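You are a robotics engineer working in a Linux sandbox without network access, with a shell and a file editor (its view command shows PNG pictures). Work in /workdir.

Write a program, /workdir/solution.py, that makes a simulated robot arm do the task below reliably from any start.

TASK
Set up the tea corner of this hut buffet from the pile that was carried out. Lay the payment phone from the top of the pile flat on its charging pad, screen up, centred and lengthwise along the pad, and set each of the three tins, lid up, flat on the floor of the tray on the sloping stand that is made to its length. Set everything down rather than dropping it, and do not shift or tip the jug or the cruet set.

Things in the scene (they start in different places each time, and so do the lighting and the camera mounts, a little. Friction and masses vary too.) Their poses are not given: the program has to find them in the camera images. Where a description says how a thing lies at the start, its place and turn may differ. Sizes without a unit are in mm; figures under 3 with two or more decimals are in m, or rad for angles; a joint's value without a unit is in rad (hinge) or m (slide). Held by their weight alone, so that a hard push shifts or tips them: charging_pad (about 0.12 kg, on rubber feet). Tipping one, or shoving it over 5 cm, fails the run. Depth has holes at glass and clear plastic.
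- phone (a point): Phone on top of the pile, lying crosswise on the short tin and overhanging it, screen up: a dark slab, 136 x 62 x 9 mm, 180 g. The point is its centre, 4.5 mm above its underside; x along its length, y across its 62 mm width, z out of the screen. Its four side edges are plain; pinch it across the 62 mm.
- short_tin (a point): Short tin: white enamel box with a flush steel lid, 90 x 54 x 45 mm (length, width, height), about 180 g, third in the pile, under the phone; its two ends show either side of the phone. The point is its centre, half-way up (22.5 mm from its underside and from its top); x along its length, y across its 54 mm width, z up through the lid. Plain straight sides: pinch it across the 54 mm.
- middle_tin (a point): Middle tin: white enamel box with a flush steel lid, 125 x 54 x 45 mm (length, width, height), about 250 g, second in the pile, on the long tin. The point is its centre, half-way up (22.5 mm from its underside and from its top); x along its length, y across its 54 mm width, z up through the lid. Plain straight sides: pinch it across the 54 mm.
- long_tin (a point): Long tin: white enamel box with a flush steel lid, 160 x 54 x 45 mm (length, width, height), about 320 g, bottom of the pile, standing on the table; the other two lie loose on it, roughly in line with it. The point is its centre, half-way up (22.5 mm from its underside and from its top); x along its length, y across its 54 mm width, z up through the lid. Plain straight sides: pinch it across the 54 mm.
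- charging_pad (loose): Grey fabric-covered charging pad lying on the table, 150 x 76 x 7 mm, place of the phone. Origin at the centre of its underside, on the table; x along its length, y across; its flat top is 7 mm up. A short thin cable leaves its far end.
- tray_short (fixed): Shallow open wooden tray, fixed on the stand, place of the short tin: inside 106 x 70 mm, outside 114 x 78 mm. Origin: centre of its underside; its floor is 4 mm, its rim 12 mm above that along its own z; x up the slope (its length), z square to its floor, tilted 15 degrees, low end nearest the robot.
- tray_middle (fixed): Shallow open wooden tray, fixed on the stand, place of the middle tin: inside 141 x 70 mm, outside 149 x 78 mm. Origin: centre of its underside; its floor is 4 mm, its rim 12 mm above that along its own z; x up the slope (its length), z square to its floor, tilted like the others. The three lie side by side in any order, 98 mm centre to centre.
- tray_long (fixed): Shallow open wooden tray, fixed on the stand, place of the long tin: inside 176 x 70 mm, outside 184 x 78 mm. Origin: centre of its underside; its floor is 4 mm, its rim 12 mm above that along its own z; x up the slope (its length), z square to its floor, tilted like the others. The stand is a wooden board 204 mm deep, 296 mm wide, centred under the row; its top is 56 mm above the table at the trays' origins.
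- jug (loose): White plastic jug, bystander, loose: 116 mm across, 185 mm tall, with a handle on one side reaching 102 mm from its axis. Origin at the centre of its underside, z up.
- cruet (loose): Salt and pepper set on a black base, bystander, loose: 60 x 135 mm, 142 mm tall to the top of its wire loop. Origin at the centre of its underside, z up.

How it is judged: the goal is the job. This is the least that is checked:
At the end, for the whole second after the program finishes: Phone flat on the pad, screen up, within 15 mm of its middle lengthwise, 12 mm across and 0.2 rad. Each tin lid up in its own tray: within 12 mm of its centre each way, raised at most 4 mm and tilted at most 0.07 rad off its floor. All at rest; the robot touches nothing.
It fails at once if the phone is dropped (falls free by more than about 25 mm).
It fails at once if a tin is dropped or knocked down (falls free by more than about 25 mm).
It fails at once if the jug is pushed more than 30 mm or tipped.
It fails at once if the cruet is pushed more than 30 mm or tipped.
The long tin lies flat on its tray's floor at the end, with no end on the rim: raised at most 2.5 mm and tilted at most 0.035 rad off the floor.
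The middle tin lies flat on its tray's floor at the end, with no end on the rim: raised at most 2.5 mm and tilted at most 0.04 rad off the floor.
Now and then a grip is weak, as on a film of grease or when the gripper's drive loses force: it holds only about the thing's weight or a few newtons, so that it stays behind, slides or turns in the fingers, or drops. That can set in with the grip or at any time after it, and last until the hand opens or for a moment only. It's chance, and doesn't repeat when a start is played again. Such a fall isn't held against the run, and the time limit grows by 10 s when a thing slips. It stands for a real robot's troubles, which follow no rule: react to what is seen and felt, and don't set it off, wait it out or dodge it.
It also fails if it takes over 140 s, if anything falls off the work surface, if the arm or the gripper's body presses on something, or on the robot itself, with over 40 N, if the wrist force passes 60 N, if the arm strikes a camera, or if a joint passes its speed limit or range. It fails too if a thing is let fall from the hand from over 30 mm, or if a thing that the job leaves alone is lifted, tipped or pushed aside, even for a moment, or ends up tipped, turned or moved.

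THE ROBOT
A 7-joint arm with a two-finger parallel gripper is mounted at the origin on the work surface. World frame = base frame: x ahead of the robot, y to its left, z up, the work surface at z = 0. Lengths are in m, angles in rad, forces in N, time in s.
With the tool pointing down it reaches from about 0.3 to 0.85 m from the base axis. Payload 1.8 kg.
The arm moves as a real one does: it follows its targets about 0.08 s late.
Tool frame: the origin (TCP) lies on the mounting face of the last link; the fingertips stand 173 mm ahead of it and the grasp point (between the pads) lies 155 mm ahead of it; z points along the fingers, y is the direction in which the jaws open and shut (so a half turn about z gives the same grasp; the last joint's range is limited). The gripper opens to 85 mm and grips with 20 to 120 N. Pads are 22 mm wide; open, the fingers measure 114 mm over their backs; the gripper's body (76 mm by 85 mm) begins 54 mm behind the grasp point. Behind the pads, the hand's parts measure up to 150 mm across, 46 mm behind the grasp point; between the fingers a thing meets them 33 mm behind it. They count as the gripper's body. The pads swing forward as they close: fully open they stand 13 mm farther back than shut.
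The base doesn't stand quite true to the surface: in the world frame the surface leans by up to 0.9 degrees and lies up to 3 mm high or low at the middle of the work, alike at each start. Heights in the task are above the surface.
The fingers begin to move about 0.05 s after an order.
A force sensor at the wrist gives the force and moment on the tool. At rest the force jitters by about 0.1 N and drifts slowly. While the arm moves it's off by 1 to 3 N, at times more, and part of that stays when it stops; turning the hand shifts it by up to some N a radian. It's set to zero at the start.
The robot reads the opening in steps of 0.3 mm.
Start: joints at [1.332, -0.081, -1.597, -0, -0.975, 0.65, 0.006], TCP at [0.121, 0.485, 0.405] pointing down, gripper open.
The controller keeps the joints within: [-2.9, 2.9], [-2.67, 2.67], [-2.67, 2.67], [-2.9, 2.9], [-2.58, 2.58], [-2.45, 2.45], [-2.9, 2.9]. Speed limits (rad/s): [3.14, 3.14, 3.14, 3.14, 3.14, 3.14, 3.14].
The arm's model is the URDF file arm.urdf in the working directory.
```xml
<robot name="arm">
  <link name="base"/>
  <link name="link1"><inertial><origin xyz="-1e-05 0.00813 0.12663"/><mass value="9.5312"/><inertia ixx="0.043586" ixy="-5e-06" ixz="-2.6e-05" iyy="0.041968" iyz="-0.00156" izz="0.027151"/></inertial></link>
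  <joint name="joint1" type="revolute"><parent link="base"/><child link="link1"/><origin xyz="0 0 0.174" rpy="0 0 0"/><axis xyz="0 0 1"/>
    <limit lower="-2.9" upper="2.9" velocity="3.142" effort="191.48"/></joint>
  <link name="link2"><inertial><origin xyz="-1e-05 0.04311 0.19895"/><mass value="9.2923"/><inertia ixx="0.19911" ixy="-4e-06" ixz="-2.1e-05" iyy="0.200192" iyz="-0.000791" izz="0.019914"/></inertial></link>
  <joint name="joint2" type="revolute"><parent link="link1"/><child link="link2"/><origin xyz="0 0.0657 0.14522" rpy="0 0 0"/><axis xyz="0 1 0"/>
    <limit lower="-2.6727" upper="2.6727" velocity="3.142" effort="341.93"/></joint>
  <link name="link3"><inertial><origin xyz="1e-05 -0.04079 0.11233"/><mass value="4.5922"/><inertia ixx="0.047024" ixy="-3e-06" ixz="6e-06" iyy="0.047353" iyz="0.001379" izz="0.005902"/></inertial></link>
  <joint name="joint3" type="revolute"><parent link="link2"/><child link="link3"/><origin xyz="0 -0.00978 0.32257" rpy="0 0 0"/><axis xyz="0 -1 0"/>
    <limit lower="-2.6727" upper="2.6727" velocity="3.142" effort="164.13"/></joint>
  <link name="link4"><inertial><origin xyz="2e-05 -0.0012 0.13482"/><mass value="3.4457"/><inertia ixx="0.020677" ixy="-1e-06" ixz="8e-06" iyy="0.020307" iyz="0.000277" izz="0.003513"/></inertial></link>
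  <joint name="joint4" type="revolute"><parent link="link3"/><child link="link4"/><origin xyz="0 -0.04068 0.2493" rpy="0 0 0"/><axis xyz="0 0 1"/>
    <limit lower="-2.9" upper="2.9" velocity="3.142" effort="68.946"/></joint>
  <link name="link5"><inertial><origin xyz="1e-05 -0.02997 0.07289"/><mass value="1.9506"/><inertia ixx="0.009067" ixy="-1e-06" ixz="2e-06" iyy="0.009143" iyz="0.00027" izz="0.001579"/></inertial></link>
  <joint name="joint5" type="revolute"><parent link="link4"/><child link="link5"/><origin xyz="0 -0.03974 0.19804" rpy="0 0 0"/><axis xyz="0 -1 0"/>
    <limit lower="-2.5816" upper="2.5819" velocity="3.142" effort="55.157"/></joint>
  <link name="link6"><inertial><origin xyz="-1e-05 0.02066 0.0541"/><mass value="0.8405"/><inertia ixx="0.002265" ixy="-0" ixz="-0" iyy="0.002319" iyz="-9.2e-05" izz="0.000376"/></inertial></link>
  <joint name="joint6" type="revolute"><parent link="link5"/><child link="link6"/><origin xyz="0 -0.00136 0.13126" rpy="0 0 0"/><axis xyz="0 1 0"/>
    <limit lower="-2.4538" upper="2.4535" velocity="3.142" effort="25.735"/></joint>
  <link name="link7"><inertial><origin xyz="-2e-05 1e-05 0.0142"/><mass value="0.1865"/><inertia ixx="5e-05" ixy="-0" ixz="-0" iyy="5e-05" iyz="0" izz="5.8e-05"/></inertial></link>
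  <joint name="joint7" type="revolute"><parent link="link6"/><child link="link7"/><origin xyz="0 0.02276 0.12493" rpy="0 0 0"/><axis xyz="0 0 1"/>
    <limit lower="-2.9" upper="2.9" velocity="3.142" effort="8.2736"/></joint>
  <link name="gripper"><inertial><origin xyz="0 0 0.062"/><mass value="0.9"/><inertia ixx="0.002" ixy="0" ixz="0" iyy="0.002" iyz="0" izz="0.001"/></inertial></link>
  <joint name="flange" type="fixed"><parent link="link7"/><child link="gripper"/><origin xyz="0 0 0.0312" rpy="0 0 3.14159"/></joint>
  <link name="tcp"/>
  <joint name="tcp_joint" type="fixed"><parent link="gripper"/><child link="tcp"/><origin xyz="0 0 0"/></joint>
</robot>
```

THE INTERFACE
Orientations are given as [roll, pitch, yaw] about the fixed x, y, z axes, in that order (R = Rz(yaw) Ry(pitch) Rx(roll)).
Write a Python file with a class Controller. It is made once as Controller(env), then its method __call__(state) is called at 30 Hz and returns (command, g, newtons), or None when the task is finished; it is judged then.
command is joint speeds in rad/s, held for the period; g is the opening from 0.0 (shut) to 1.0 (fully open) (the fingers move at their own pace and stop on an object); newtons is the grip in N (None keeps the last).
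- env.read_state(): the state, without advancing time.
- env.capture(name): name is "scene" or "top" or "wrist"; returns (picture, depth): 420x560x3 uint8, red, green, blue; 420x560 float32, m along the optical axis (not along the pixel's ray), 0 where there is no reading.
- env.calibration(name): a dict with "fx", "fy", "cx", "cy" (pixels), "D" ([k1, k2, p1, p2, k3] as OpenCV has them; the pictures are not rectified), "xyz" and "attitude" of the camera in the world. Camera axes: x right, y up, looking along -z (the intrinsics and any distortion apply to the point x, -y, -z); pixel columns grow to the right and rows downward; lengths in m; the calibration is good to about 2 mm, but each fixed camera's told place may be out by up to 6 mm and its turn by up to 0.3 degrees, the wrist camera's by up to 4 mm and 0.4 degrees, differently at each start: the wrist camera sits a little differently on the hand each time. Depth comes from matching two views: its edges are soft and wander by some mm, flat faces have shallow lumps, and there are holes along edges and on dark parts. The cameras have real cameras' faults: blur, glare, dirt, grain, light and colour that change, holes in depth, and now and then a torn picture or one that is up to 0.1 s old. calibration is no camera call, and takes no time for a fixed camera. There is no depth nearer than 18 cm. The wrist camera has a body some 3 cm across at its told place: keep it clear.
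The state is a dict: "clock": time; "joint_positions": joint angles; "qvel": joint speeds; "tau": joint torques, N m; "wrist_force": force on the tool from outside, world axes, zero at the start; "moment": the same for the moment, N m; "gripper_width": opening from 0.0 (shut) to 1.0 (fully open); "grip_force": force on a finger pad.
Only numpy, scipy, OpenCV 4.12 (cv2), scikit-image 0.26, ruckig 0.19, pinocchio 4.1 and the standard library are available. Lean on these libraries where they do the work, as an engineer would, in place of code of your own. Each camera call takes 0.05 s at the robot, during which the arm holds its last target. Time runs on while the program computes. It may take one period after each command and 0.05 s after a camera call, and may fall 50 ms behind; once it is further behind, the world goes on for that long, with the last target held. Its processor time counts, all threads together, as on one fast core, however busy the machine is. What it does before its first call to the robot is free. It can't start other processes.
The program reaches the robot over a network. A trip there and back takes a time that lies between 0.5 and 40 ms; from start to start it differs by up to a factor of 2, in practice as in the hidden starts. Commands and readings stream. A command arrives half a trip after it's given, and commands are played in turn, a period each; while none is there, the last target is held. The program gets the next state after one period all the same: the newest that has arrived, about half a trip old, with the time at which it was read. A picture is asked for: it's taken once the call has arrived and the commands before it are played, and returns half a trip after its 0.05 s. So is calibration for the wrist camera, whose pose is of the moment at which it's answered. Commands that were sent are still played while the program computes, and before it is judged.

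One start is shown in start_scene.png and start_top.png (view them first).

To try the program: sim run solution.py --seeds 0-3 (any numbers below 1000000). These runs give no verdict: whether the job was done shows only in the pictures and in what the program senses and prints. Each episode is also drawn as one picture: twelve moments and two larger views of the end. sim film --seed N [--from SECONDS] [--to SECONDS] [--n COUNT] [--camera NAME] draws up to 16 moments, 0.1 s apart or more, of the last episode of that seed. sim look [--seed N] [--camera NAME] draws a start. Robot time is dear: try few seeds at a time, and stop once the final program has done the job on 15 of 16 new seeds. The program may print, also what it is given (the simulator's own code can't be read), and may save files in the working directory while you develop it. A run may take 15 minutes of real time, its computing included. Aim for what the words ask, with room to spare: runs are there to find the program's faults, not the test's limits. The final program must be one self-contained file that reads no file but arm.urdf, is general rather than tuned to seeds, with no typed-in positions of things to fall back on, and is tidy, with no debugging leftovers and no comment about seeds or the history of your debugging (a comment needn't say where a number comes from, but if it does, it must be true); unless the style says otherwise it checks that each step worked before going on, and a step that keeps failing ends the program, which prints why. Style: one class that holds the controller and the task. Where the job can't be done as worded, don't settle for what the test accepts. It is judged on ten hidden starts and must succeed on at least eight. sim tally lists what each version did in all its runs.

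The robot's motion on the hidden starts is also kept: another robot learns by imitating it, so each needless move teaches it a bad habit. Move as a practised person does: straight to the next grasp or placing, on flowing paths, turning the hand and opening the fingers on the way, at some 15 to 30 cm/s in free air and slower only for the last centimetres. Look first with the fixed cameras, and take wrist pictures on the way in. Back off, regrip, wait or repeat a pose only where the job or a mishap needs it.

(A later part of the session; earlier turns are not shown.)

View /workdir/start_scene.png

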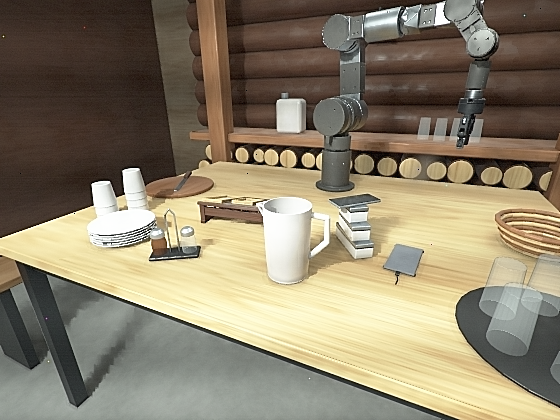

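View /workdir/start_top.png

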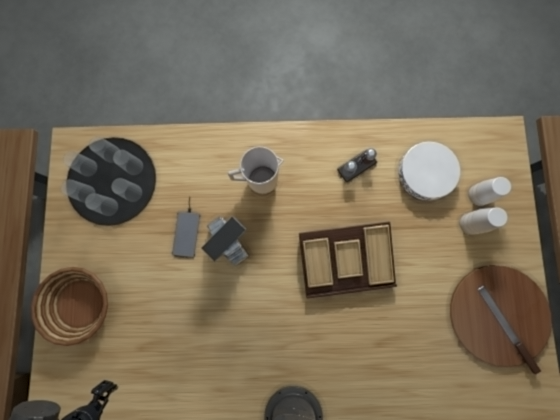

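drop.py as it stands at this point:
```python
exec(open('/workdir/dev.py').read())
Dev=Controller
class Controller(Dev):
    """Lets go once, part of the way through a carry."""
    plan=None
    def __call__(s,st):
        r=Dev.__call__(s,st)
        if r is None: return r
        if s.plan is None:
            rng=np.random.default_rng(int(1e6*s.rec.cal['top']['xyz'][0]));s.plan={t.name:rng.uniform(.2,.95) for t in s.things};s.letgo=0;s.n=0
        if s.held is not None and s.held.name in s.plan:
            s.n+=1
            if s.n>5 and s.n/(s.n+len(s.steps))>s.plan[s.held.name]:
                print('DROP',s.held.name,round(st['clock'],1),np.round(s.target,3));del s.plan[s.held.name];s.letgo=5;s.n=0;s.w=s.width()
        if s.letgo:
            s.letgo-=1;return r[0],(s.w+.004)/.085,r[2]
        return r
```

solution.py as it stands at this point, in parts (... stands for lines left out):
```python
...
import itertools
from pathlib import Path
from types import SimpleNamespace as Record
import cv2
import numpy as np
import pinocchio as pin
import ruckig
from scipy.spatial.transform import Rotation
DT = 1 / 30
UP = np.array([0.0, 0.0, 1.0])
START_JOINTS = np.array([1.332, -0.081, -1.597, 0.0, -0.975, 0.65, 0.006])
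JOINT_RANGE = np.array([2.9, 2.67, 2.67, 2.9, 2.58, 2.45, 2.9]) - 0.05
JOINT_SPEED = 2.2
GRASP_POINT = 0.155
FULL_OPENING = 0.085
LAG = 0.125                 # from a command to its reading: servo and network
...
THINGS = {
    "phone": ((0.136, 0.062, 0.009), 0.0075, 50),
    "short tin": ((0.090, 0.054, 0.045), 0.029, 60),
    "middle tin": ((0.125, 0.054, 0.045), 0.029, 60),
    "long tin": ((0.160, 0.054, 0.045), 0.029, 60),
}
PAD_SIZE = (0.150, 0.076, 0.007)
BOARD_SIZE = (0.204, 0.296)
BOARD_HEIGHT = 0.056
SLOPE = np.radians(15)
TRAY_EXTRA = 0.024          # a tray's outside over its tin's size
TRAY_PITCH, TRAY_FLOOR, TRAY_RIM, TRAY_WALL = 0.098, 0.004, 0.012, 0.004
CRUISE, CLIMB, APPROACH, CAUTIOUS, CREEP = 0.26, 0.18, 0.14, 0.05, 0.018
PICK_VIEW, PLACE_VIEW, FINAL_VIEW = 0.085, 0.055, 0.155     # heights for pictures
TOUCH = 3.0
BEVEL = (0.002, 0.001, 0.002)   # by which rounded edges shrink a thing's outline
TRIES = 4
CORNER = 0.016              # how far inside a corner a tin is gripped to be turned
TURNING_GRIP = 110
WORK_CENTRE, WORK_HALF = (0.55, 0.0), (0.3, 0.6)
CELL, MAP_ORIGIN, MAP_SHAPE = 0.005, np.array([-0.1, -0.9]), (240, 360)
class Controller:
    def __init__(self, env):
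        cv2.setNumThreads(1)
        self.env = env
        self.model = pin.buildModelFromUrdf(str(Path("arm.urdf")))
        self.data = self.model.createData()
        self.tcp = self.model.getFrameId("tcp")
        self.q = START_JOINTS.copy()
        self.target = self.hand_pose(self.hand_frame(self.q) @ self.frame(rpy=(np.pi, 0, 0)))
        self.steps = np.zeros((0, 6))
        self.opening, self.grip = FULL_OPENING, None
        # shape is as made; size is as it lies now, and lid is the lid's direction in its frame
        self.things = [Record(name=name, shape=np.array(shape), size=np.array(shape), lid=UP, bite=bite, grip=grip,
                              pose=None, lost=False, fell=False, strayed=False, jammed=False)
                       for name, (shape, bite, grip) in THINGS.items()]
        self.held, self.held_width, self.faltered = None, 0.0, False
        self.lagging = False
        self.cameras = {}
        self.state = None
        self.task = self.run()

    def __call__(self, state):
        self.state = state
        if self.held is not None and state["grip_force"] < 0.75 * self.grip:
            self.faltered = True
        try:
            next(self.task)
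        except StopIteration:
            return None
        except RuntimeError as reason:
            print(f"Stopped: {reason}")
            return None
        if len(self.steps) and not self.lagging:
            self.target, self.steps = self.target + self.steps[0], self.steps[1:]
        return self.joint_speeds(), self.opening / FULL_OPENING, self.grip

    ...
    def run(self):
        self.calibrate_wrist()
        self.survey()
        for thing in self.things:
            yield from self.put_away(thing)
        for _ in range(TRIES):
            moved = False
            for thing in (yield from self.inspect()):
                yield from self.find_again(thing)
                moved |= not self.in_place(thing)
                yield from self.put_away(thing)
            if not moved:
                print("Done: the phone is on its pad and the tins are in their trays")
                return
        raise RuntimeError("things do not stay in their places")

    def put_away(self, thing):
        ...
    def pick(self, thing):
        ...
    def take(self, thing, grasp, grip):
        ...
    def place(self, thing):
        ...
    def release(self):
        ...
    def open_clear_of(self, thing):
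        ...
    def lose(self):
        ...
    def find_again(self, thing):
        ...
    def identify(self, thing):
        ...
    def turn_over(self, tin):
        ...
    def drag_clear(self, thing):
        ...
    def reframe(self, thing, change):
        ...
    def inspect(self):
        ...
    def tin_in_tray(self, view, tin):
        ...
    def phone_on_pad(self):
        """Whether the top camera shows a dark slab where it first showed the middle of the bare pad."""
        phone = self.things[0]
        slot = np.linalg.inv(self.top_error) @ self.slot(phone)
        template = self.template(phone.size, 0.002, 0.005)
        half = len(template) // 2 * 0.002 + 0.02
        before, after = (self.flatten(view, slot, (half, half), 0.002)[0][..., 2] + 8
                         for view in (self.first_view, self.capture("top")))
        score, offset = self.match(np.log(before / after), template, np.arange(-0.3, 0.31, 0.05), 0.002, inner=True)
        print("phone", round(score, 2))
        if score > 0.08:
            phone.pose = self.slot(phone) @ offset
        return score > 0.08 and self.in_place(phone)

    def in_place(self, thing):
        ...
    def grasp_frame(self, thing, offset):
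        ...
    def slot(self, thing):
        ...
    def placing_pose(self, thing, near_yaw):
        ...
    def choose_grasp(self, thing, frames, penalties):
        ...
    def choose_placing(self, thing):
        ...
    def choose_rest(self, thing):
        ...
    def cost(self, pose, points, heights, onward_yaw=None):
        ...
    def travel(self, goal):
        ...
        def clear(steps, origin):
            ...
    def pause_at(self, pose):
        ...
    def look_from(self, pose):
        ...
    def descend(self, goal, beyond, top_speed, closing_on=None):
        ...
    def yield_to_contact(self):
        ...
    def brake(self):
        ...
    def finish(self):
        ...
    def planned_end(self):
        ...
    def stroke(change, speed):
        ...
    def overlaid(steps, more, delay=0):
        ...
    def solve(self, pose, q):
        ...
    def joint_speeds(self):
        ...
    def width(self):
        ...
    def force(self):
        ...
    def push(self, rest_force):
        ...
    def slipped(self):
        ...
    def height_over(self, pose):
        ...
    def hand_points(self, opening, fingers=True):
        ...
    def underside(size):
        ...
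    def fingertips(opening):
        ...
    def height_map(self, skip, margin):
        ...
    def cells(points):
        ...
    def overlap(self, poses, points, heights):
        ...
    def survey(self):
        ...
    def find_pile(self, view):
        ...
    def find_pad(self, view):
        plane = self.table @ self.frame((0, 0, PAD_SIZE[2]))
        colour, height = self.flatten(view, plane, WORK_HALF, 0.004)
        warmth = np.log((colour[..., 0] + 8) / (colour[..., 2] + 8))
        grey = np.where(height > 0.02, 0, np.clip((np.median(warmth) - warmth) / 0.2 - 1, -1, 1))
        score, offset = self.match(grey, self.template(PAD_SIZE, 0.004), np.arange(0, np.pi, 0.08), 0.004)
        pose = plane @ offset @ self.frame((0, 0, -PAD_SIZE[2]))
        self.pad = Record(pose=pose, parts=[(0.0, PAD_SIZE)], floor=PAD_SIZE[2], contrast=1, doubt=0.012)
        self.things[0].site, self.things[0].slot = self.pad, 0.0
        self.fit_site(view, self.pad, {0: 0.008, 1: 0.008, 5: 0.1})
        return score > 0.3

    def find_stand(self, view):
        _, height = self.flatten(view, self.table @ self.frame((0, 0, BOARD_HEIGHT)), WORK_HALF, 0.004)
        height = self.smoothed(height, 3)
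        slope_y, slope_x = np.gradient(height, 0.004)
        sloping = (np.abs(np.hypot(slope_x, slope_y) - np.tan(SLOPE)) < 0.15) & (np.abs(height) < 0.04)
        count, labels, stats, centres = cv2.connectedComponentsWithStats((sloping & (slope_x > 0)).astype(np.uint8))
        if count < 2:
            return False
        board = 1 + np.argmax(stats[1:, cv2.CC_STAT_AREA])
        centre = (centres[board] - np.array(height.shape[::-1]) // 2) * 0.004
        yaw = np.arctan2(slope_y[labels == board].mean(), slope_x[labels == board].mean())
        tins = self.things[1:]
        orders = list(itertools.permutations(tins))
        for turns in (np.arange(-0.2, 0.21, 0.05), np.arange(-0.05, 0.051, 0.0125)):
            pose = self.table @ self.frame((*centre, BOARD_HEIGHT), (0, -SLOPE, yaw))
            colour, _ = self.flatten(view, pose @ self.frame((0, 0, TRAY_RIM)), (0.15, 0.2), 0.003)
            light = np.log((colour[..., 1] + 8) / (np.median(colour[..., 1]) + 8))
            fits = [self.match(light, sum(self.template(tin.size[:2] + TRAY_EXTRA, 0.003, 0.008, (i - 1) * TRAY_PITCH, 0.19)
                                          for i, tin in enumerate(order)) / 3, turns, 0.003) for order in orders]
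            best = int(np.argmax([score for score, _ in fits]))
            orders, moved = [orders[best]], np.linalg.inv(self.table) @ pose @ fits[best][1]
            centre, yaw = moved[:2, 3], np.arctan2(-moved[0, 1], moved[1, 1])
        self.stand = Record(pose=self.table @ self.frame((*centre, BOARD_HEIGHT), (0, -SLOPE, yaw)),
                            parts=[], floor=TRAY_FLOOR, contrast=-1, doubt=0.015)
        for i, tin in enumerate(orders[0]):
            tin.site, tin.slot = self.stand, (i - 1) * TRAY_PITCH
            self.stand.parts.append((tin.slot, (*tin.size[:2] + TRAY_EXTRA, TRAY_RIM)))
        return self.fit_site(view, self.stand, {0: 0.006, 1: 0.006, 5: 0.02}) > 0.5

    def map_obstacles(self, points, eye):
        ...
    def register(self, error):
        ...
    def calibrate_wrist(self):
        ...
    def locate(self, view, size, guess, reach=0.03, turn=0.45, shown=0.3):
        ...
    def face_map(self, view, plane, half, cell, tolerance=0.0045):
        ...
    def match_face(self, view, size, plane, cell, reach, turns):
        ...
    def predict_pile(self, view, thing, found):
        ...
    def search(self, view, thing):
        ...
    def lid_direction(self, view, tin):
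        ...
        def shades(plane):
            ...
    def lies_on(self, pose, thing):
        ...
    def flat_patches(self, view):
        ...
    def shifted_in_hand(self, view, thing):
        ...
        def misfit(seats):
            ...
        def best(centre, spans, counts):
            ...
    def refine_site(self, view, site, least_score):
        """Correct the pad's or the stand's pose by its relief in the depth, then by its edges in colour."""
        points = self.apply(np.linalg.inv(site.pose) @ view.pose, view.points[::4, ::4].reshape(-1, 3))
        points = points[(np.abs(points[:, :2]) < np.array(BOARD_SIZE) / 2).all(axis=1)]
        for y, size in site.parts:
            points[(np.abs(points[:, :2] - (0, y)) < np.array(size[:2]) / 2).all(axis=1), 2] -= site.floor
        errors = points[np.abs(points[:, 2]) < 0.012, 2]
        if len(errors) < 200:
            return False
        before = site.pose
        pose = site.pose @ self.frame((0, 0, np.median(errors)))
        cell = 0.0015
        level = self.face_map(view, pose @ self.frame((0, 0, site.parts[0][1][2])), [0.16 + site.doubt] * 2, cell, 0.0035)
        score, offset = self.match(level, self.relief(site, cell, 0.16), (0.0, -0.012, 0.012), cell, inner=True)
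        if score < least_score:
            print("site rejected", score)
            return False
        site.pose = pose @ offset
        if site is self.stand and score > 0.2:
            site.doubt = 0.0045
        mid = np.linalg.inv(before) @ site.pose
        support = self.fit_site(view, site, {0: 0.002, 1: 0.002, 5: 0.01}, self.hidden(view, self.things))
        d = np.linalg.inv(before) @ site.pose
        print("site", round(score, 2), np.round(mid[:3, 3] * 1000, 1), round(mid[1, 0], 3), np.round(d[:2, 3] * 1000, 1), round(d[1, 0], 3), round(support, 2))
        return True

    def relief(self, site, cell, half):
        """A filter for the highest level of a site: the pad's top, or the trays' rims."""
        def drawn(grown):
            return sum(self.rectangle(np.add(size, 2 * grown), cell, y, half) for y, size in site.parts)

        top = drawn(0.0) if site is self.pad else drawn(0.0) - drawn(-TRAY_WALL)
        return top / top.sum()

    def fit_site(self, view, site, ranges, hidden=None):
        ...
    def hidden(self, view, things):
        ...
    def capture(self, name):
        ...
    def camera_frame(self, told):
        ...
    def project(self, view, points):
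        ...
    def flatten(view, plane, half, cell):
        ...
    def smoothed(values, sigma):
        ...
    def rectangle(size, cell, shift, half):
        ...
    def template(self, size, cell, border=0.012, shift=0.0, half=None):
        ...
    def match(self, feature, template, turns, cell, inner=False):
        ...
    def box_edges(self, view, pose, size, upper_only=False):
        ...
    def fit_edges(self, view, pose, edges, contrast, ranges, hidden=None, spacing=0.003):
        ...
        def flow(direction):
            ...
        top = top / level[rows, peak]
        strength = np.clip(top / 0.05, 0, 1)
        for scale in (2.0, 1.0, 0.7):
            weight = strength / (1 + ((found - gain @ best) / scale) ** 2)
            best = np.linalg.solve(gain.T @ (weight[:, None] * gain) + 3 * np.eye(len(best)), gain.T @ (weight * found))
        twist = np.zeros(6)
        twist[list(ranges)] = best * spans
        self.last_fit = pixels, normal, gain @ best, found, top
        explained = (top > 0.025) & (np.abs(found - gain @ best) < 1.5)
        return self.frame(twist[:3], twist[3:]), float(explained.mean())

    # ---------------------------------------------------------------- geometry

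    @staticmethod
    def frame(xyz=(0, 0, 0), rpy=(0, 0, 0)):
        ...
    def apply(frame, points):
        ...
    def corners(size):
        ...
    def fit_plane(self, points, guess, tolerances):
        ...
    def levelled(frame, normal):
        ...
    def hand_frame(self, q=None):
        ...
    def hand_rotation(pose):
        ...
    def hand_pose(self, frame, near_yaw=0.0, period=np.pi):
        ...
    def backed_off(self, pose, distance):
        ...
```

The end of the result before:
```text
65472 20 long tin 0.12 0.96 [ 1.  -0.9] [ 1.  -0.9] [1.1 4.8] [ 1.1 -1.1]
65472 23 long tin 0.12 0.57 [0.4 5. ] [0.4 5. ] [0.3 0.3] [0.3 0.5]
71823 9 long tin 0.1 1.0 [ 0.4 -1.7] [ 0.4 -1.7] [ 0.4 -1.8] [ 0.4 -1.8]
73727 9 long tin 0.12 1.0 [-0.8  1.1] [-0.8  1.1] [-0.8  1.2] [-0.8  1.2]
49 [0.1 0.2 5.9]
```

```bash
cd /workdir; python - <<'E'
exec(open('ed.py').read())
import re
between("        site.pose = pose @ offset\n        if site is self.stand","    def relief",'''        well_seen = score > 0.2
        site.pose = pose @ offset if well_seen or not site.confirmed else pose
        site.confirmed |= well_seen and site is self.stand
        self.fit_site(view, site, {0: 0.002, 1: 0.002, 5: 0.01}, self.hidden(view, self.things))

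''')
rep('''        if score < least_score:
            print("site rejected", score)
            return False
''','''        if score < least_score:
            return
''')
rep("        if len(errors) < 200:\n            return False\n        before = site.pose\n","        if len(errors) < 200:\n            return\n")
rep("[0.16 + site.doubt] * 2","(0.175, 0.175)")
rep(", doubt=0.012)",", confirmed=False)");rep(", doubt=0.015)",", confirmed=False)")
s='\n'.join(l for l in s.split('\n') if not re.match(r'\s*print\("(touch|lid|rest|phone|   in place|found|band|in hand)',l) and 'self.last_fit' not in l)
rep('''        if score > 0.08:
            phone.pose = self.slot(phone) @ offset
        return score > 0.08 and self.in_place(phone)''','''        self.screen_seen = score > 0.07
        if self.screen_seen:
            phone.pose = self.slot(phone) @ offset
        return self.screen_seen and self.in_place(phone)''')
rep('''            if not moved:
''','''            if not moved:
                if self.things[0].strayed and not self.screen_seen:
                    raise RuntimeError("the tins are in their trays, but the phone on its pad shows no dark "
                                       "screen: it may have landed screen down, and this program cannot turn it")
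''')
rep("        self.lagging = False\n        self.cameras","        self.lagging = self.screen_seen = False\n        self.cameras")
save()
s=open('dev.py').read()
s=s.replace("    def __call__","""    def refine_site(s,v,site,least):
        b=site.pose;Base.refine_site(s,v,site,least);d=np.linalg.inv(b)@site.pose;s.notes.append('site%s'%np.round(d[:3,3]*1000).astype(int))
    def descend(s,goal,beyond,*a):
        r=yield from Base.descend(s,goal,beyond,*a)
        if beyond or r:s.notes.append('%s %.1f'%('touch' if r else 'NOTOUCH',s.height_over(goal)*1000))
        return r
    def inspect(s):
        r=yield from Base.inspect(s)
        print(*s.notes);s.notes=[]
        print('final',*[(lambda o:'%s %s tilt %.3f yaw %.3f;'%(t.name,np.round(o[:3,3]*1000,1),np.arccos(min(1,o[2,2])),o[1,0]))(np.linalg.inv(s.slot(t))@t.pose) for t in s.things],'doubt',[t.name for t in r])
        return r
    def __call__""").replace("s.slow=[]","s.slow=[];s.notes=[]")
open('dev.py','w').write(s)
E
sed -n 1,620p solution.py
```

```bash
cd /workdir; sim run drop.py --seeds 14,16,17 2>&1 | sed 's/(forces smoothed.*limit)//'
```

```text
"""Set up the tea corner: the phone onto its pad, each tin into its tray.

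The top camera gives the layout. A wrist picture on the way in to each grasp and each
placing corrects it, and things are set down by touch. The task is a generator that
yields once per control period; the hand's path is a sum of overlapping smooth strokes.

A thing's frame is at the centre of its upper face, x along its length, z up. A hand
pose is (x, y, z of the grasp point, tilt about x, tilt about y, yaw).
"""
import itertools
from pathlib import Path
from types import SimpleNamespace as Record

import cv2
import numpy as np
import pinocchio as pin
import ruckig
from scipy.spatial.transform import Rotation

DT = 1 / 30
UP = np.array([0.0, 0.0, 1.0])
START_JOINTS = np.array([1.332, -0.081, -1.597, 0.0, -0.975, 0.65, 0.006])
JOINT_RANGE = np.array([2.9, 2.67, 2.67, 2.9, 2.58, 2.45, 2.9]) - 0.05
JOINT_SPEED = 2.2
GRASP_POINT = 0.155
FULL_OPENING = 0.085
LAG = 0.125                 # from a command to its reading: servo and network

# name: size, how far the fingertips reach below the upper face, grip
THINGS = {
    "phone": ((0.136, 0.062, 0.009), 0.0075, 50),
    "short tin": ((0.090, 0.054, 0.045), 0.029, 60),
    "middle tin": ((0.125, 0.054, 0.045), 0.029, 60),
    "long tin": ((0.160, 0.054, 0.045), 0.029, 60),
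}
PAD_SIZE = (0.150, 0.076, 0.007)
BOARD_SIZE = (0.204, 0.296)
BOARD_HEIGHT = 0.056
SLOPE = np.radians(15)
TRAY_EXTRA = 0.024          # a tray's outside over its tin's size
TRAY_PITCH, TRAY_FLOOR, TRAY_RIM, TRAY_WALL = 0.098, 0.004, 0.012, 0.004

CRUISE, CLIMB, APPROACH, CAUTIOUS, CREEP = 0.26, 0.18, 0.14, 0.05, 0.018
PICK_VIEW, PLACE_VIEW, FINAL_VIEW = 0.085, 0.055, 0.155     # heights for pictures
TOUCH = 3.0
BEVEL = (0.002, 0.001, 0.002)   # by which rounded edges shrink a thing's outline
TRIES = 4
CORNER = 0.016              # how far inside a corner a tin is gripped to be turned
TURNING_GRIP = 110

WORK_CENTRE, WORK_HALF = (0.55, 0.0), (0.3, 0.6)
CELL, MAP_ORIGIN, MAP_SHAPE = 0.005, np.array([-0.1, -0.9]), (240, 360)


class Controller:
    def __init__(self, env):
        cv2.setNumThreads(1)
        self.env = env
        self.model = pin.buildModelFromUrdf(str(Path("arm.urdf")))
        self.data = self.model.createData()
        self.tcp = self.model.getFrameId("tcp")
        self.q = START_JOINTS.copy()
        self.target = self.hand_pose(self.hand_frame(self.q) @ self.frame(rpy=(np.pi, 0, 0)))
        self.steps = np.zeros((0, 6))
        self.opening, self.grip = FULL_OPENING, None
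        # shape is as made; size is as it lies now, and lid is the lid's direction in its frame
        self.things = [Record(name=name, shape=np.array(shape), size=np.array(shape), lid=UP, bite=bite, grip=grip,
                              pose=None, lost=False, fell=False, strayed=False, jammed=False)
                       for name, (shape, bite, grip) in THINGS.items()]
        self.held, self.held_width, self.faltered = None, 0.0, False
        self.lagging = self.screen_seen = False
        self.cameras = {}
        self.state = None
        self.task = self.run()

    def __call__(self, state):
        self.state = state
        if self.held is not None and state["grip_force"] < 0.75 * self.grip:
            self.faltered = True
        try:
            next(self.task)
        except StopIteration:
            return None
        except RuntimeError as reason:
            print(f"Stopped: {reason}")
            return None
        if len(self.steps) and not self.lagging:
            self.target, self.steps = self.target + self.steps[0], self.steps[1:]
        return self.joint_speeds(), self.opening / FULL_OPENING, self.grip

    # ---------------------------------------------------------------- the task

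    def run(self):
        self.calibrate_wrist()
        self.survey()
        for thing in self.things:
            yield from self.put_away(thing)
        for _ in range(TRIES):
            moved = False
            for thing in (yield from self.inspect()):
                yield from self.find_again(thing)
                moved |= not self.in_place(thing)
                yield from self.put_away(thing)
            if not moved:
                if self.things[0].strayed and not self.screen_seen:
                    raise RuntimeError("the tins are in their trays, but the phone on its pad shows no dark "
                                       "screen: it may have landed screen down, and this program cannot turn it")
                print("Done: the phone is on its pad and the tins are in their trays")
                return
        raise RuntimeError("things do not stay in their places")

    def put_away(self, thing):
        for _ in range(3 * TRIES):
            if thing.lost:
                yield from self.find_again(thing)
            if self.in_place(thing):
                return
            if thing.jammed:
                yield from self.drag_clear(thing)
            elif thing.lid @ UP < 0.5:
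                yield from self.turn_over(thing)
            elif (yield from self.pick(thing)) and (yield from self.place(thing)):
                return
        raise RuntimeError(f"the {thing.name} could not be put in its place")

    def pick(self, thing):
        """Look at a thing on the way in and grip it. False if that failed."""
        offsets = np.linspace(-0.25, 0.25, 5) * thing.size[0] if thing.strayed else [0.0]
        grasp, index = self.choose_grasp(thing, [self.grasp_frame(thing, offset) for offset in offsets],
                                         200 * np.abs(offsets))
        if thing.jammed:
            return False
        view = yield from self.look_from(self.backed_off(grasp, PICK_VIEW))
        found = self.locate(view, thing.size, thing.pose)
        if found is None:
            print(f"The {thing.name} is not where it was expected")
            thing.lost = thing.fell = True
            return False
        if not self.registered:
            self.register(found[:3, 3] - thing.pose[:3, 3])
        if not thing.strayed:
            self.predict_pile(view, thing, found)
        thing.pose = found
        return (yield from self.take(thing, self.hand_pose(self.grasp_frame(thing, offsets[index]), grasp[5]), thing.grip))

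    def take(self, thing, grasp, grip):
        """Go in, close the fingers, and check by their opening and force that the thing is held."""
        hemmed_in = thing.strayed and self.overlap(grasp[None], self.hand_points(FULL_OPENING),
                                                   self.height_map(thing, 0.02))[0] > 0
        self.opening, self.grip = thing.size[1] + 0.018 if hemmed_in else FULL_OPENING, grip
        touched = yield from self.descend(grasp, 0.0, CAUTIOUS if hemmed_in else APPROACH, thing)
        if touched and self.height_over(grasp) > 0.4 * thing.bite:
            print(f"The hand met something on its way to the {thing.name}")
            thing.lost, thing.jammed = True, hemmed_in
            return False
        self.opening = 0.0
        for _ in range(20):
            yield
            if self.state["grip_force"] > 0.6 * grip:
                break
        fits = -0.006 < self.width() - thing.size[1] < 0.003
        if not fits or self.state["grip_force"] < 0.6 * grip:
            print(f"The grip on the {thing.name} is {'weak' if fits else 'wrong'}")
            thing.lost = not fits
            yield from self.open_clear_of(thing)
            return False
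        hand = self.hand_frame()
        if hand[:3, 0] @ thing.pose[:3, 0] < 0:
            self.reframe(thing, self.frame(rpy=(0, 0, np.pi)))
        seat = np.linalg.inv(hand) @ thing.pose
        thing.in_hand = self.frame((seat[0, 3], 0, seat[2, 3]), (np.pi, np.arctan2(-seat[0, 2], -seat[2, 2]), 0))
        self.held, self.held_width, self.faltered = thing, self.width(), False
        return True

    def place(self, thing):
        """Carry the held thing to its place and set it down. False if it needs more work."""
        shifted = False
        for _ in range(TRIES):
            goal = self.choose_placing(thing)
            view = yield from self.look_from(self.backed_off(goal, PLACE_VIEW))
            if view is not None:
                if self.shifted_in_hand(view, thing):
                    print(f"The {thing.name} has shifted in the fingers")
                    shifted = True
                self.refine_site(view, thing.site, 0.03)
                goal = self.placing_pose(thing, goal[5])
                touched = yield from self.descend(goal, 0.012, CAUTIOUS if shifted or self.faltered else APPROACH)
            if self.slipped():
                yield from self.lose()
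                return False
            early = self.height_over(goal)
            if early < 0.022:
                thing.lost = shifted or not touched or abs(early) > (0.006 if thing.site is self.pad else 0.004)
                yield from self.release()
                return not thing.lost
            print(f"The {thing.name} touched too high to be let go")
            shifted = True
        raise RuntimeError(f"the place of the {thing.name} is blocked")

    def release(self):
        thing, self.held = self.held, None
        thing.pose = self.hand_frame() @ thing.in_hand
        yield from self.open_clear_of(thing)

    def open_clear_of(self, thing):
        self.opening = thing.size[1] + 0.016
        for _ in range(45):
            yield
            if self.width() > thing.size[1] + 0.006:
                return
        raise RuntimeError("the fingers do not open")

    # ---------------------------------------------------------------- mishaps

    def lose(self):
        """The fingers have closed on nothing: the thing has stayed behind, or it has fallen."""
        thing, self.held = self.held, None
        last = self.hand_frame() @ thing.in_hand
        stayed = np.linalg.norm((last - thing.pose)[:3, 3]) < 0.07 and thing.pose[2, 2] > 0.5
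        print(f"The {thing.name} {'stayed behind' if stayed else 'fell from the fingers'}")
        if not stayed:
            thing.pose, thing.lost, thing.fell = last, True, True
        self.opening = FULL_OPENING
        self.brake()
        while len(self.steps):
            yield

    def find_again(self, thing):
        """Rise and look for a thing: from above where it was, then round about."""
        origin = thing.pose[:2, 3]
        for offset in ((0, 0), (-0.14, 0), (0, -0.2), (0.08, 0), (0, 0.2), (0, 0)):
            spot = origin + offset
            spot *= np.clip(np.linalg.norm(spot), 0.33, 0.75) / np.linalg.norm(spot)
            bearing = np.arctan2(spot[1], spot[0])
            view = yield from self.pause_at(np.r_[spot, 0.27, 0, 0, np.clip(self.target[5], bearing - 2, bearing + 2)])
            self.refine_site(view, thing.site, 0.2)
            if self.search(view, thing) and (yield from self.identify(thing)):
                thing.lost = thing.fell = False
                return
        raise RuntimeError(f"the {thing.name} cannot be found")

    def identify(self, thing):
        """A fallen tin may lie any way up: look from beyond its end until two views agree."""
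        if thing is self.things[0] or not thing.fell and (thing.size == thing.shape).all() and thing.lid @ UP > 0.5:
            return True
        heights, points = self.height_map(thing, 0.02), self.hand_points(FULL_OPENING)
        for _ in range(TRIES):
            size = thing.size
            ends = [thing.pose @ self.frame(rpy=(0, 0, turn)) @ self.frame((size[0] / 2, 0, 0.13)) for turn in (0, np.pi)]
            poses = [self.hand_pose(end, self.target[5], 2 * np.pi) for end in ends]
            view = yield from self.pause_at(min(poses, key=lambda pose: self.cost(pose, points, heights)))
            if not self.search(view, thing):
                return False
            if (thing.size == size).all():
                thing.lid = self.lid_direction(view, thing)
                return True
        return False

    def turn_over(self, tin):
        """Grip a tin slantwise at a corner, turn that corner's end uppermost, and set it on the table."""
        on_end = tin.size[2] == tin.shape[0]
        print(f"The {tin.name} {'stands on its end' if on_end else 'is not lid up'}; turning it")
        if on_end:
            self.reframe(tin, self.frame(rpy=(0, 0, np.arctan2(tin.lid[1], tin.lid[0]))))
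        corner = self.frame((tin.size[0] / 2 - CORNER, 0, -CORNER), (0, np.pi / 4, 0))
        grasp, _ = self.choose_grasp(tin, [tin.pose @ self.frame(rpy=(0, 0, turn)) @ corner for turn in (0, np.pi)],
                                     (0, 100 * on_end))
        if tin.jammed:
            return
        yield from self.travel(self.backed_off(grasp, 0.07))
        if not (yield from self.take(tin, grasp, TURNING_GRIP)):
            return
        side = -np.sign(self.hand_frame()[:3, 2] @ tin.pose[:3, 0])
        to_end = self.frame((side * tin.size[0] / 2, 0, -tin.size[2] / 2), (0, side * np.pi / 2, 0))
        self.reframe(tin, to_end)
        tin.in_hand = tin.in_hand @ to_end
        goal = self.choose_rest(tin)
        if (yield from self.travel(self.backed_off(goal, 0.04))):
            yield from self.descend(goal, 0.012, CAUTIOUS)
        if self.slipped():
            yield from self.lose()
            return
        if self.height_over(goal) > 0.03:
            raise RuntimeError(f"the {tin.name} cannot be set down to be turned")
        tin.lost = tin.fell = self.faltered or abs(self.height_over(goal)) > 0.009
        yield from self.release()
        tin.pose = self.levelled(tin.pose, self.table[:3, 2])

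    def drag_clear(self, thing):
        """Press shut fingers on a thing that leaves them no room, and slide it to where there is some."""
        print(f"There is no room to grip the {thing.name}; sliding it clear")
        heights = self.height_map(thing, 0.0)
        press = self.hand_pose(thing.pose @ self.frame((0, 0, self.fingertips(0.0))), self.target[5])
        angles = np.arange(8) * np.pi / 4
        ways = np.c_[np.cos(angles), np.sin(angles)] @ thing.pose[:3, :2].T
        room = self.apply(thing.pose, self.underside(thing.size + (0.06, 0.08, 0)))
        way = min(ways, key=lambda way: np.maximum(heights[tuple(self.cells(room + 0.05 * way).T)] - room[:, 2], 0.008).sum())
        yield from self.travel(self.backed_off(press, 0.04))
        self.opening = 0.0
        while self.width() > 0.005 and self.state["grip_force"] < 5:
            yield
        yield from self.finish()
        rest_force = self.force()
        if (yield from self.descend(press, 0.008, CAUTIOUS)):
            for speed in np.r_[np.zeros(8), 0.06 * np.sin(np.linspace(0, np.pi, 40))]:
                if (rest_force - self.force()) @ way > 15:
                    break
                pressing = self.backed_off(press, 2e-5 * (self.push(rest_force) - 10)) - press
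                self.steps = self.overlaid(self.steps, (pressing + np.r_[way * speed * DT, 0, 0, 0])[None])
                yield
        thing.lost, thing.jammed = True, False
< truncated lines 312-331 >
...                if not (self.phone_on_pad() if thing is phone else self.tin_in_tray(view, thing))]
            if not doubtful:
                break
        return doubtful

    def tin_in_tray(self, view, tin):
        found = self.locate(view, tin.size, self.slot(tin), reach=0.015, turn=0.15)
        if found is not None:
            tin.pose = found
        return found is not None and self.in_place(tin)

    def phone_on_pad(self):
        """Whether the top camera shows a dark slab where it first showed the middle of the bare pad."""
        phone = self.things[0]
        slot = np.linalg.inv(self.top_error) @ self.slot(phone)
        template = self.template(phone.size, 0.002, 0.005)
        half = len(template) // 2 * 0.002 + 0.02
        before, after = (self.flatten(view, slot, (half, half), 0.002)[0][..., 2] + 8
                         for view in (self.first_view, self.capture("top")))
        score, offset = self.match(np.log(before / after), template, np.arange(-0.3, 0.31, 0.05), 0.002, inner=True)
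        self.screen_seen = score > 0.07
        if self.screen_seen:
            phone.pose = self.slot(phone) @ offset
        return self.screen_seen and self.in_place(phone)

    def in_place(self, thing):
        """Whether the thing, as last seen, lies flat in the middle of its place."""
        offset = np.linalg.inv(self.slot(thing)) @ thing.pose
        room = (0.0105, 0.0105, 0.003) if thing.site is self.stand else (0.009, 0.007, 0.004)
        flat = thing.lid @ UP > 0.5 and offset[2, 2] > np.cos(0.035)
        return flat and (np.abs(offset[:3, 3]) < room).all() and abs(offset[1, 0]) < 0.13

    # ---------------------------------------------------------------- choosing poses

    def grasp_frame(self, thing, offset):
        """Where the grasp point goes, for a grip at an offset along the thing's length."""
        return thing.pose @ self.frame((offset, 0, self.fingertips(thing.size[1]) - thing.bite))

    def slot(self, thing):
        """The thing's frame when it lies in its place."""
        return thing.site.pose @ self.frame((0, thing.slot, thing.site.floor + thing.shape[2]))

    def placing_pose(self, thing, near_yaw):
        options = [self.hand_pose(self.slot(thing) @ self.frame(rpy=(0, 0, turn))
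                                  @ np.linalg.inv(thing.in_hand) @ self.frame(rpy=(np.pi, 0, 0)),
                                  near_yaw, 2 * np.pi) for turn in (0, np.pi)]
        return min(options, key=lambda pose: abs(pose[5] - near_yaw))

    def choose_grasp(self, thing, frames, penalties):
        """The best hand pose for any of the frames, and which frame. Notes if none has room."""
        heights = self.height_map(thing, 0.005 if thing.strayed else 0.01)
        points = self.hand_points(thing.size[1] + 0.018, fingers=thing.strayed)
        onward = self.hand_pose(self.slot(thing))[5]
        options = [(self.hand_pose(frame, self.target[5] + turn), index)
                   for index, frame in enumerate(frames) for turn in (-np.pi, 0, np.pi)]
        grasp, index = min(options, key=lambda option: self.cost(option[0], points, heights, onward) + penalties[option[1]])
        on_table = self.apply(np.linalg.inv(self.table), thing.pose[:3, 3])[2] < thing.size[2] + 0.01
        thing.jammed = thing.strayed and on_table and self.overlap(grasp[None], points, heights)[0] > 0.012
        return grasp, index

    def choose_placing(self, thing):
        heights, points = self.height_map(thing, 0.01), self.hand_points(FULL_OPENING, fingers=False)
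        onward = self.hand_pose(self.slot(thing))[5]
        options = [self.placing_pose(thing, self.target[5] + turn) for turn in (-np.pi, 0, np.pi)]
        return min(options, key=lambda pose: self.cost(pose, points, heights, onward))

    def choose_rest(self, thing):
        """The hand pose that sets the held thing on the nearest roomy part of the table."""
        heights = self.height_map(thing, 0.0)
        spots = np.indices(MAP_SHAPE).transpose(1, 2, 0) * CELL + MAP_ORIGIN
        room = CELL * cv2.distanceTransform((heights < self.table[2, 3] + 0.018).astype(np.uint8), cv2.DIST_L2, 3)
        room = np.minimum(room, np.linalg.norm(spots - self.pad.pose[:2, 3], axis=2) - PAD_SIZE[0] / 2)
        radius = np.linalg.norm(spots, axis=2)
        reachable = (np.abs(radius - 0.52) < 0.1) & (spots[..., 0] > 0.28)
        merit = 10 * np.minimum(room, 0.13) - np.linalg.norm(spots - self.target[:2], axis=2) - 10 * ~reachable
        spot = spots.reshape(-1, 2)[np.argmax(merit)] - self.table[:2, 3]
        heights, points = self.height_map(thing, 0.02), self.hand_points(FULL_OPENING, fingers=False)
        options = []
        for yaw in np.arange(12) * np.pi / 6:
            rest = self.table @ self.frame((*spot, thing.size[2]), (0, 0, yaw))
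            pose = self.hand_pose(rest @ np.linalg.inv(thing.in_hand) @ self.frame(rpy=(np.pi, 0, 0)),
                                  self.target[5], 2 * np.pi)
            # The next grip leans towards the lid, and a lean towards the base folds the elbow.
            inward = max(0.0, -(rest[:2, :3] @ thing.lid) @ rest[:2, 3])
            options.append((self.cost(pose, points, heights) + 30 * inward, pose))
        return min(options, key=lambda option: option[0])[1]

    def cost(self, pose, points, heights, onward_yaw=None):
        """The joints' way to a pose and the turn after it; far more for a collision or a joint's limit."""
        q, way = self.q, 0.0
        for share in np.linspace(0.2, 1, 5):
            last, q = q, self.solve(self.target + share * (pose - self.target), q)
            way += np.linalg.norm(q - last)
        if onward_yaw is not None:
            way += 1.1 * abs(pose[5] - onward_yaw)
        beyond = np.maximum(np.abs(q) + 0.3 - JOINT_RANGE, 0).sum()
        return way + 1000 * beyond + 1000 * max(0.0, self.overlap(pose[None], points, heights)[0])

    # ---------------------------------------------------------------- moving

    def travel(self, goal):
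        """Queue a rise, a traverse and a descent that overlap as far as the obstacles allow.

        Returns when the traverse has ended. False if the held thing was lost on the way.
        """
        start = self.planned_end()
        heights = self.height_map(self.held, 0.015) + (0.022 if self.held else 0.015)
        points = self.hand_points(FULL_OPENING)
        if self.held is not None:
            faces = [self.underside(self.held.size * (1, 1, level)) for level in (0, 0.5, 1)]
            points = np.vstack([points, self.apply(self.held.in_hand, np.vstack(faces))])
        share = np.linspace(0, 1, 41)
        lacking = self.overlap(start + share[:, None] * (goal - start), points, heights)
        rises = np.arange(0.0, 0.3, 0.01) + (0.03 if self.held is not None else 0.0)
        drops = np.arange(0.01, 0.3, 0.01)
        first, last = (-self.hand_rotation(pose)[2, 2] for pose in (start, goal))
        room = first * rises[:, None, None] * (1 - share) + last * drops[None, :, None] * share
        cost = np.hypot(rises[:, None], drops) + 100 * np.maximum(lacking - room, 0).max(axis=2)
        i, j = np.unravel_index(np.argmin(cost), cost.shape)
        high_start, high_goal = self.backed_off(start, rises[i]), self.backed_off(goal, drops[j])
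        rise = self.stroke(high_start - start, CLIMB)
        traverse = self.stroke(high_goal - high_start, CRUISE)
        descent = self.stroke(goal - high_goal, CLIMB)

        def clear(steps, origin):
            path = origin + np.cumsum(steps, axis=0)
            return self.overlap(path[::2], points, heights) < 0.002

        risen = np.cumsum(np.linalg.norm(rise[:, :3], axis=1))
        delay = int(np.searchsorted(risen, 0.008))
        while delay < len(rise) and not clear(self.overlaid(rise, traverse, delay), start)[delay // 2 + 2:].all():
            delay += 2
        lead = max(len(descent) - 3, 0)
        while lead > 0 and not clear(self.overlaid(traverse, descent, max(len(traverse) - lead, 0)), high_start).all():
            lead -= 2
        delay += len(self.steps)
        self.steps = self.overlaid(self.steps, rise, len(self.steps))
        self.steps = self.overlaid(self.steps, traverse, delay)
        self.steps = self.overlaid(self.steps, descent, delay + max(len(traverse) - lead, 0))
        opens_at = len(self.steps) - delay - 3
        while len(self.steps) > 3:
            yield
            if self.slipped():
                return False
            if self.held is None and len(self.steps) <= max(opens_at, 3):
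                self.opening = FULL_OPENING
        return True

    def pause_at(self, pose):
        """Travel to a pose and take a wrist picture at rest."""
        yield from self.travel(pose)
        yield from self.finish()
        return self.capture("wrist")

    def look_from(self, pose):
        """Travel to a pose and take a wrist picture while drifting slowly on through it."""
        if not (yield from self.travel(pose)):
            return None
        drift = self.backed_off(pose, -0.008) - pose
        self.steps = self.overlaid(self.steps, self.stroke(drift, 0.022))
        for _ in range(6):
            yield
        return None if self.slipped() else self.capture("wrist")

    def descend(self, goal, beyond, top_speed, closing_on=None):
        """Go in along the fingers, ever slower, until something is touched or `beyond` the goal.

        The sideways part of the way is made first. Returns whether something was touched.
        """
        axis = self.backed_off(goal, -1.0) - goal
        speed = self.steps[0] @ axis / DT if len(self.steps) else 0.0
        change = goal - self.target
        self.steps = self.stroke(change - axis * (axis @ change), APPROACH)
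        rest_force = self.force()
        straight = 0.015 + (closing_on.bite if closing_on else 0.0)
        loose = closing_on is not None and closing_on.bite > 0.02
        while self.height_over(goal) + beyond > speed * LAG and not self.slipped():
            if self.push(rest_force) > TOUCH + 40 * max(speed - CREEP, 0):
                self.yield_to_contact()
                return True
            ahead = (goal - self.planned_end()) @ axis
            if ahead < -beyond - 0.004:
                break
            wanted = np.clip((8.0 if loose else 4.0) * ahead, CREEP, top_speed)
            if len(self.steps):
                wanted = min(wanted, max(ahead - straight, 0) / (len(self.steps) * DT))
            speed = min(wanted, speed + 0.7 * DT)
            self.steps = self.overlaid(self.steps, axis[None] * speed * DT)
            if closing_on and ahead < (0.005 if loose else 0.002):
                self.opening = 0.0
            yield
        return False

    def yield_to_contact(self):
        """Drop the rest of the path and take back what the target has run ahead."""
        ahead = max(self.height_over(self.target), 0.0)
        back = self.backed_off(self.target, 0.8 * ahead) - self.target
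        self.steps = np.tile(back / 2, (2, 1))

    def brake(self):
        if len(self.steps):
            self.steps = np.linspace(1, 0, 8)[1:, None] * self.steps[0]

    def finish(self):
        while len(self.steps):
            yield
        for _ in range(4):
            yield

    def planned_end(self):
        return self.target + self.steps.sum(axis=0)

    @staticmethod
    def stroke(change, speed):
        """The per-period steps of a jerk-limited straight move from rest to rest."""
        length = max(np.linalg.norm(change[:3]), 0.2 * np.linalg.norm(change[3:]))
        if length < 1e-5:
            return np.zeros((0, 6))
        request, path = ruckig.InputParameter(1), ruckig.Trajectory(1)
        request.target_position, request.max_velocity = [length], [speed]
        request.max_acceleration, request.max_jerk = [0.8], [6.0]
        ruckig.Ruckig(1).calculate(request, path)
        times = np.minimum(np.arange(0, path.duration + DT, DT), path.duration)
        return np.diff([path.at_time(t)[0][0] / length for t in times])[:, None] * change

    @staticmethod
    def overlaid(steps, more, delay=0):
        total = np.zeros((max(len(steps), delay + len(more)), 6))
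        total[:len(steps)] = steps
        total[delay:delay + len(more)] += more
        return total

    def solve(self, pose, q):
        """The joint angles for a hand pose that are nearest to q."""
        rotation = self.hand_rotation(pose)
        for _ in range(2):
            now = self.hand_frame(q)
            turn = pin.log3(rotation @ now[:3, :3].T)
            shift = pose[:3] - now[:3, 3] - GRASP_POINT * (rotation[:, 2] - now[:3, 2])
            jacobian = pin.computeFrameJacobian(self.model, self.data, q, self.tcp, pin.LOCAL_WORLD_ALIGNED)
            q = q + jacobian.T @ np.linalg.solve(jacobian @ jacobian.T + 1e-4 * np.eye(6), np.r_[shift, turn])
        return q

    def joint_speeds(self):
        """Speeds that bring the joint target to the hand's target; the path waits if they cannot."""
        q = self.solve(self.target, self.q)
        speeds = (np.clip(q, -JOINT_RANGE, JOINT_RANGE) - self.q) / DT
        excess = np.abs(speeds).max() / JOINT_SPEED
        self.lagging = excess > 1.5
        speeds /= max(1.0, excess)
        self.q = self.q + speeds * DT
        return speeds

    # ---------------------------------------------------------------- feeling

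    def width(self):
        return self.state["gripper_width"] * FULL_OPENING

    def force(self):
        return np.array(self.state["wrist_force"])

    def push(self, rest_force):
        """The force against the fingers' direction, over the force at rest."""
        return (rest_force - self.force()) @ self.hand_rotation(self.target)[:, 2]

    def slipped(self):
        return self.held is not None and self.width() < self.held_width - 0.005

    def height_over(self, pose):
        """How far the hand really is from a pose, along the fingers."""
        return (pose[:3] - self.hand_frame()[:3, 3]) @ self.hand_rotation(pose)[:, 2]

    # ---------------------------------------------------------------- obstacles

    def hand_points(self, opening, fingers=True):
        """Points on the hand's lower outline, in the frame of the grasp point."""
        parts = [((0, 0, -0.046), (0.04, 0.15)), ((0, 0, -0.054), (0.076, 0.085)),
                 (self.mount[:3, 3] + (0, 0, 0.02), (0.036, 0.036)), ((0, 0, -GRASP_POINT), (0.1, 0.1))]
        if fingers:
            parts.append(((0, 0, self.fingertips(opening)), (0.022, opening + 0.029)))
        return np.vstack([self.underside((*size, 0.0)) + centre for centre, size in parts])

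    @staticmethod
    def underside(size):
        x, y = (np.linspace(-s / 2, s / 2, int(s / 0.025) + 2) for s in size[:2])
        return np.array(list(itertools.product(x, y, [-size[2]])))

    @staticmethod
    def fingertips(opening):
        """How far the fingertips stand ahead of the grasp point; the pads swing on links."""
```

```text
seed 14: ran (98.59 s, 2.15 s of it while the program computed)
  peaks : {'wrist_N': 16.08, 'joint_speed': 0.69}
  printed:
    DROP phone 5.3 [ 0.598  0.095  0.121  0.002 -0.008  0.175]
    The phone fell from the fingers
    DROP short tin 11.8 [ 0.5   -0.09   0.154  0.027 -0.163  0.608]
    The short tin fell from the fingers
    DROP middle tin 25.5 [ 0.483  0.078  0.129  0.021 -0.123  0.738]
    The middle tin fell from the fingers
    The middle tin is not lid up; turning it
    The hand met something on its way to the middle tin
    There is no room to grip the middle tin; sliding it clear
    The middle tin is not lid up; turning it
    The middle tin fell from the fingers
    The middle tin is not lid up; turning it
    The middle tin stands on its end; turning it
    DROP long tin 72.3 [ 0.481 -0.037  0.168  0.027 -0.164  0.587]
    The long tin fell from the fingers
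    The long tin is not lid up; turning it
    The long tin stands on its end; turning it
    site[0 0 0] site[-3  4  0] site[ 1 -2  2] touch -1.1 site[-2  2 -3] touch 29.7 site[ 0  1 -1] touch 1.1 site[0 0 0] site[0 0 0] touch 5.9 touch 0.8 site[ 0 -3  2] touch -0.2 site[0 1 0] touch 6.2 touch 2.1 site[ 1 -2  1] touch -0.8 site[1 1 0]
    final phone [-4.  2.  0.] tilt 0.000 yaw -0.050; short tin [-7.   1.  -0.7] tilt 0.008 yaw 0.045; middle tin [-7.  -1.  -0.4] tilt 0.010 yaw 0.000; long tin [-8.   0.  -0.5] tilt 0.006 yaw 0.000; doubt []
    Done: the phone is on its pad and the tins are in their trays
    slow [(0.0, 244), (7.4, 97), (13.8, 137), (15.1, 114), (27.4, 134), (28.8, 76), (32.8, 160), (34.1, 72), (40.4, 157), (41.7, 129), (46.3, 183), (47.6, 125), (74.1, 204), (75.8, 95), (97.0, 79)] tag 86356
seed 16: ran (65.68 s, 1.28 s of it while the program computed)
  peaks : {'wrist_N': 16.06, 'joint_speed': 0.41}
  printed:
    DROP phone 5.0 [ 0.52   0.156  0.162 -0.001 -0.007 -0.081]
    The phone fell from the fingers
    DROP short tin 19.0 [ 0.43  -0.267  0.156 -0.016 -0.268 -0.056]
    The short tin fell from the fingers
    DROP middle tin 32.5 [ 0.449 -0.044  0.144 -0.012 -0.199  0.15 ]
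    The middle tin fell from the fingers
    There is no room to grip the middle tin; sliding it clear
    DROP long tin 53.6 [ 0.433 -0.132  0.169 -0.011 -0.179  0.211]
    The long tin fell from the fingers
    site[ 3 -2  0] site[ 0  3 -1] touch 1.0 site[ 0  2 -1] site[-1 -1  0] touch -0.6 site[0 2 0] touch -1.0 site[0 0 0] site[ 0 -1  0] touch -0.7 site[1 1 0] site[ 0 -1  0] touch -0.4 site[0 0 0]
    final phone [ 2. -0.  0.] tilt 0.000 yaw -0.000; short tin [-7.   1.   0.2] tilt 0.006 yaw 0.000; middle tin [-6.  -1.   0.4] tilt 0.006 yaw 0.000; long tin [-5.  -0.1 -0.3] tilt 0.002 yaw 0.075; doubt []
    Done: the phone is on its pad and the tins are in their trays
    slow [(0.0, 251), (7.0, 84), (21.0, 89), (21.9, 76), (34.4, 145), (35.8, 113), (42.2, 139), (55.3, 159), (56.9, 104), (64.1, 70)] tag 44097
seed 17: ran (73.98 s, 1.4 s of it while the program computed)
  peaks : {'wrist_N': 14.92, 'joint_speed': 0.35}
  printed:
    DROP phone 5.3 [ 0.538  0.204  0.171  0.003 -0.005 -0.742]
    The phone fell from the fingers
    The phone stayed behind
    DROP short tin 21.5 [ 0.593  0.11   0.154 -0.001 -0.079  0.378]
    The short tin fell from the fingers
    DROP middle tin 38.3 [ 0.528 -0.376  0.179 -0.012 -0.248 -0.011]
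    The middle tin fell from the fingers
    DROP long tin 54.3 [ 0.545 -0.235  0.149 -0.013 -0.267 -0.067]
    The long tin has shifted in the fingers
    The long tin fell from the fingers
    The long tin is not lid up; turning it
    There is no room to grip the long tin; sliding it clear
    site[ 3 -3  0] site[0 0 0] touch -0.5 site[0 0 0] site[0 1 1] touch -1.3 site[2 0 0] site[0 0 1] touch -1.5 site[-2  0  0] NOTOUCH 36.9 site[0 1 0] touch 0.2 site[0 0 0] site[ 0 -1  0] touch -1.2 site[0 1 0]
    final phone [ 2.  4. -0.] tilt 0.000 yaw -0.000; short tin [-8.   1.  -0.7] tilt 0.004 yaw -0.000; middle tin [-6.   1.  -0.8] tilt 0.005 yaw 0.000; long tin [-7.  -2.  -0.6] tilt 0.005 yaw -0.000; doubt []
    Done: the phone is on its pad and the tins are in their trays
    slow [(0.0, 252), (7.2, 74), (23.4, 105), (24.8, 94), (40.2, 104), (41.7, 85), (56.3, 199), (57.7, 108), (64.0, 97), (65.3, 104), (72.4, 72)] tag 61263
seed 14 drawn, picture: /workdir/pics/film_36_14.png
seed 16 drawn, picture: /workdir/pics/film_36_16.png
seed 17 drawn, picture: /workdir/pics/film_36_17.png
3 run
```

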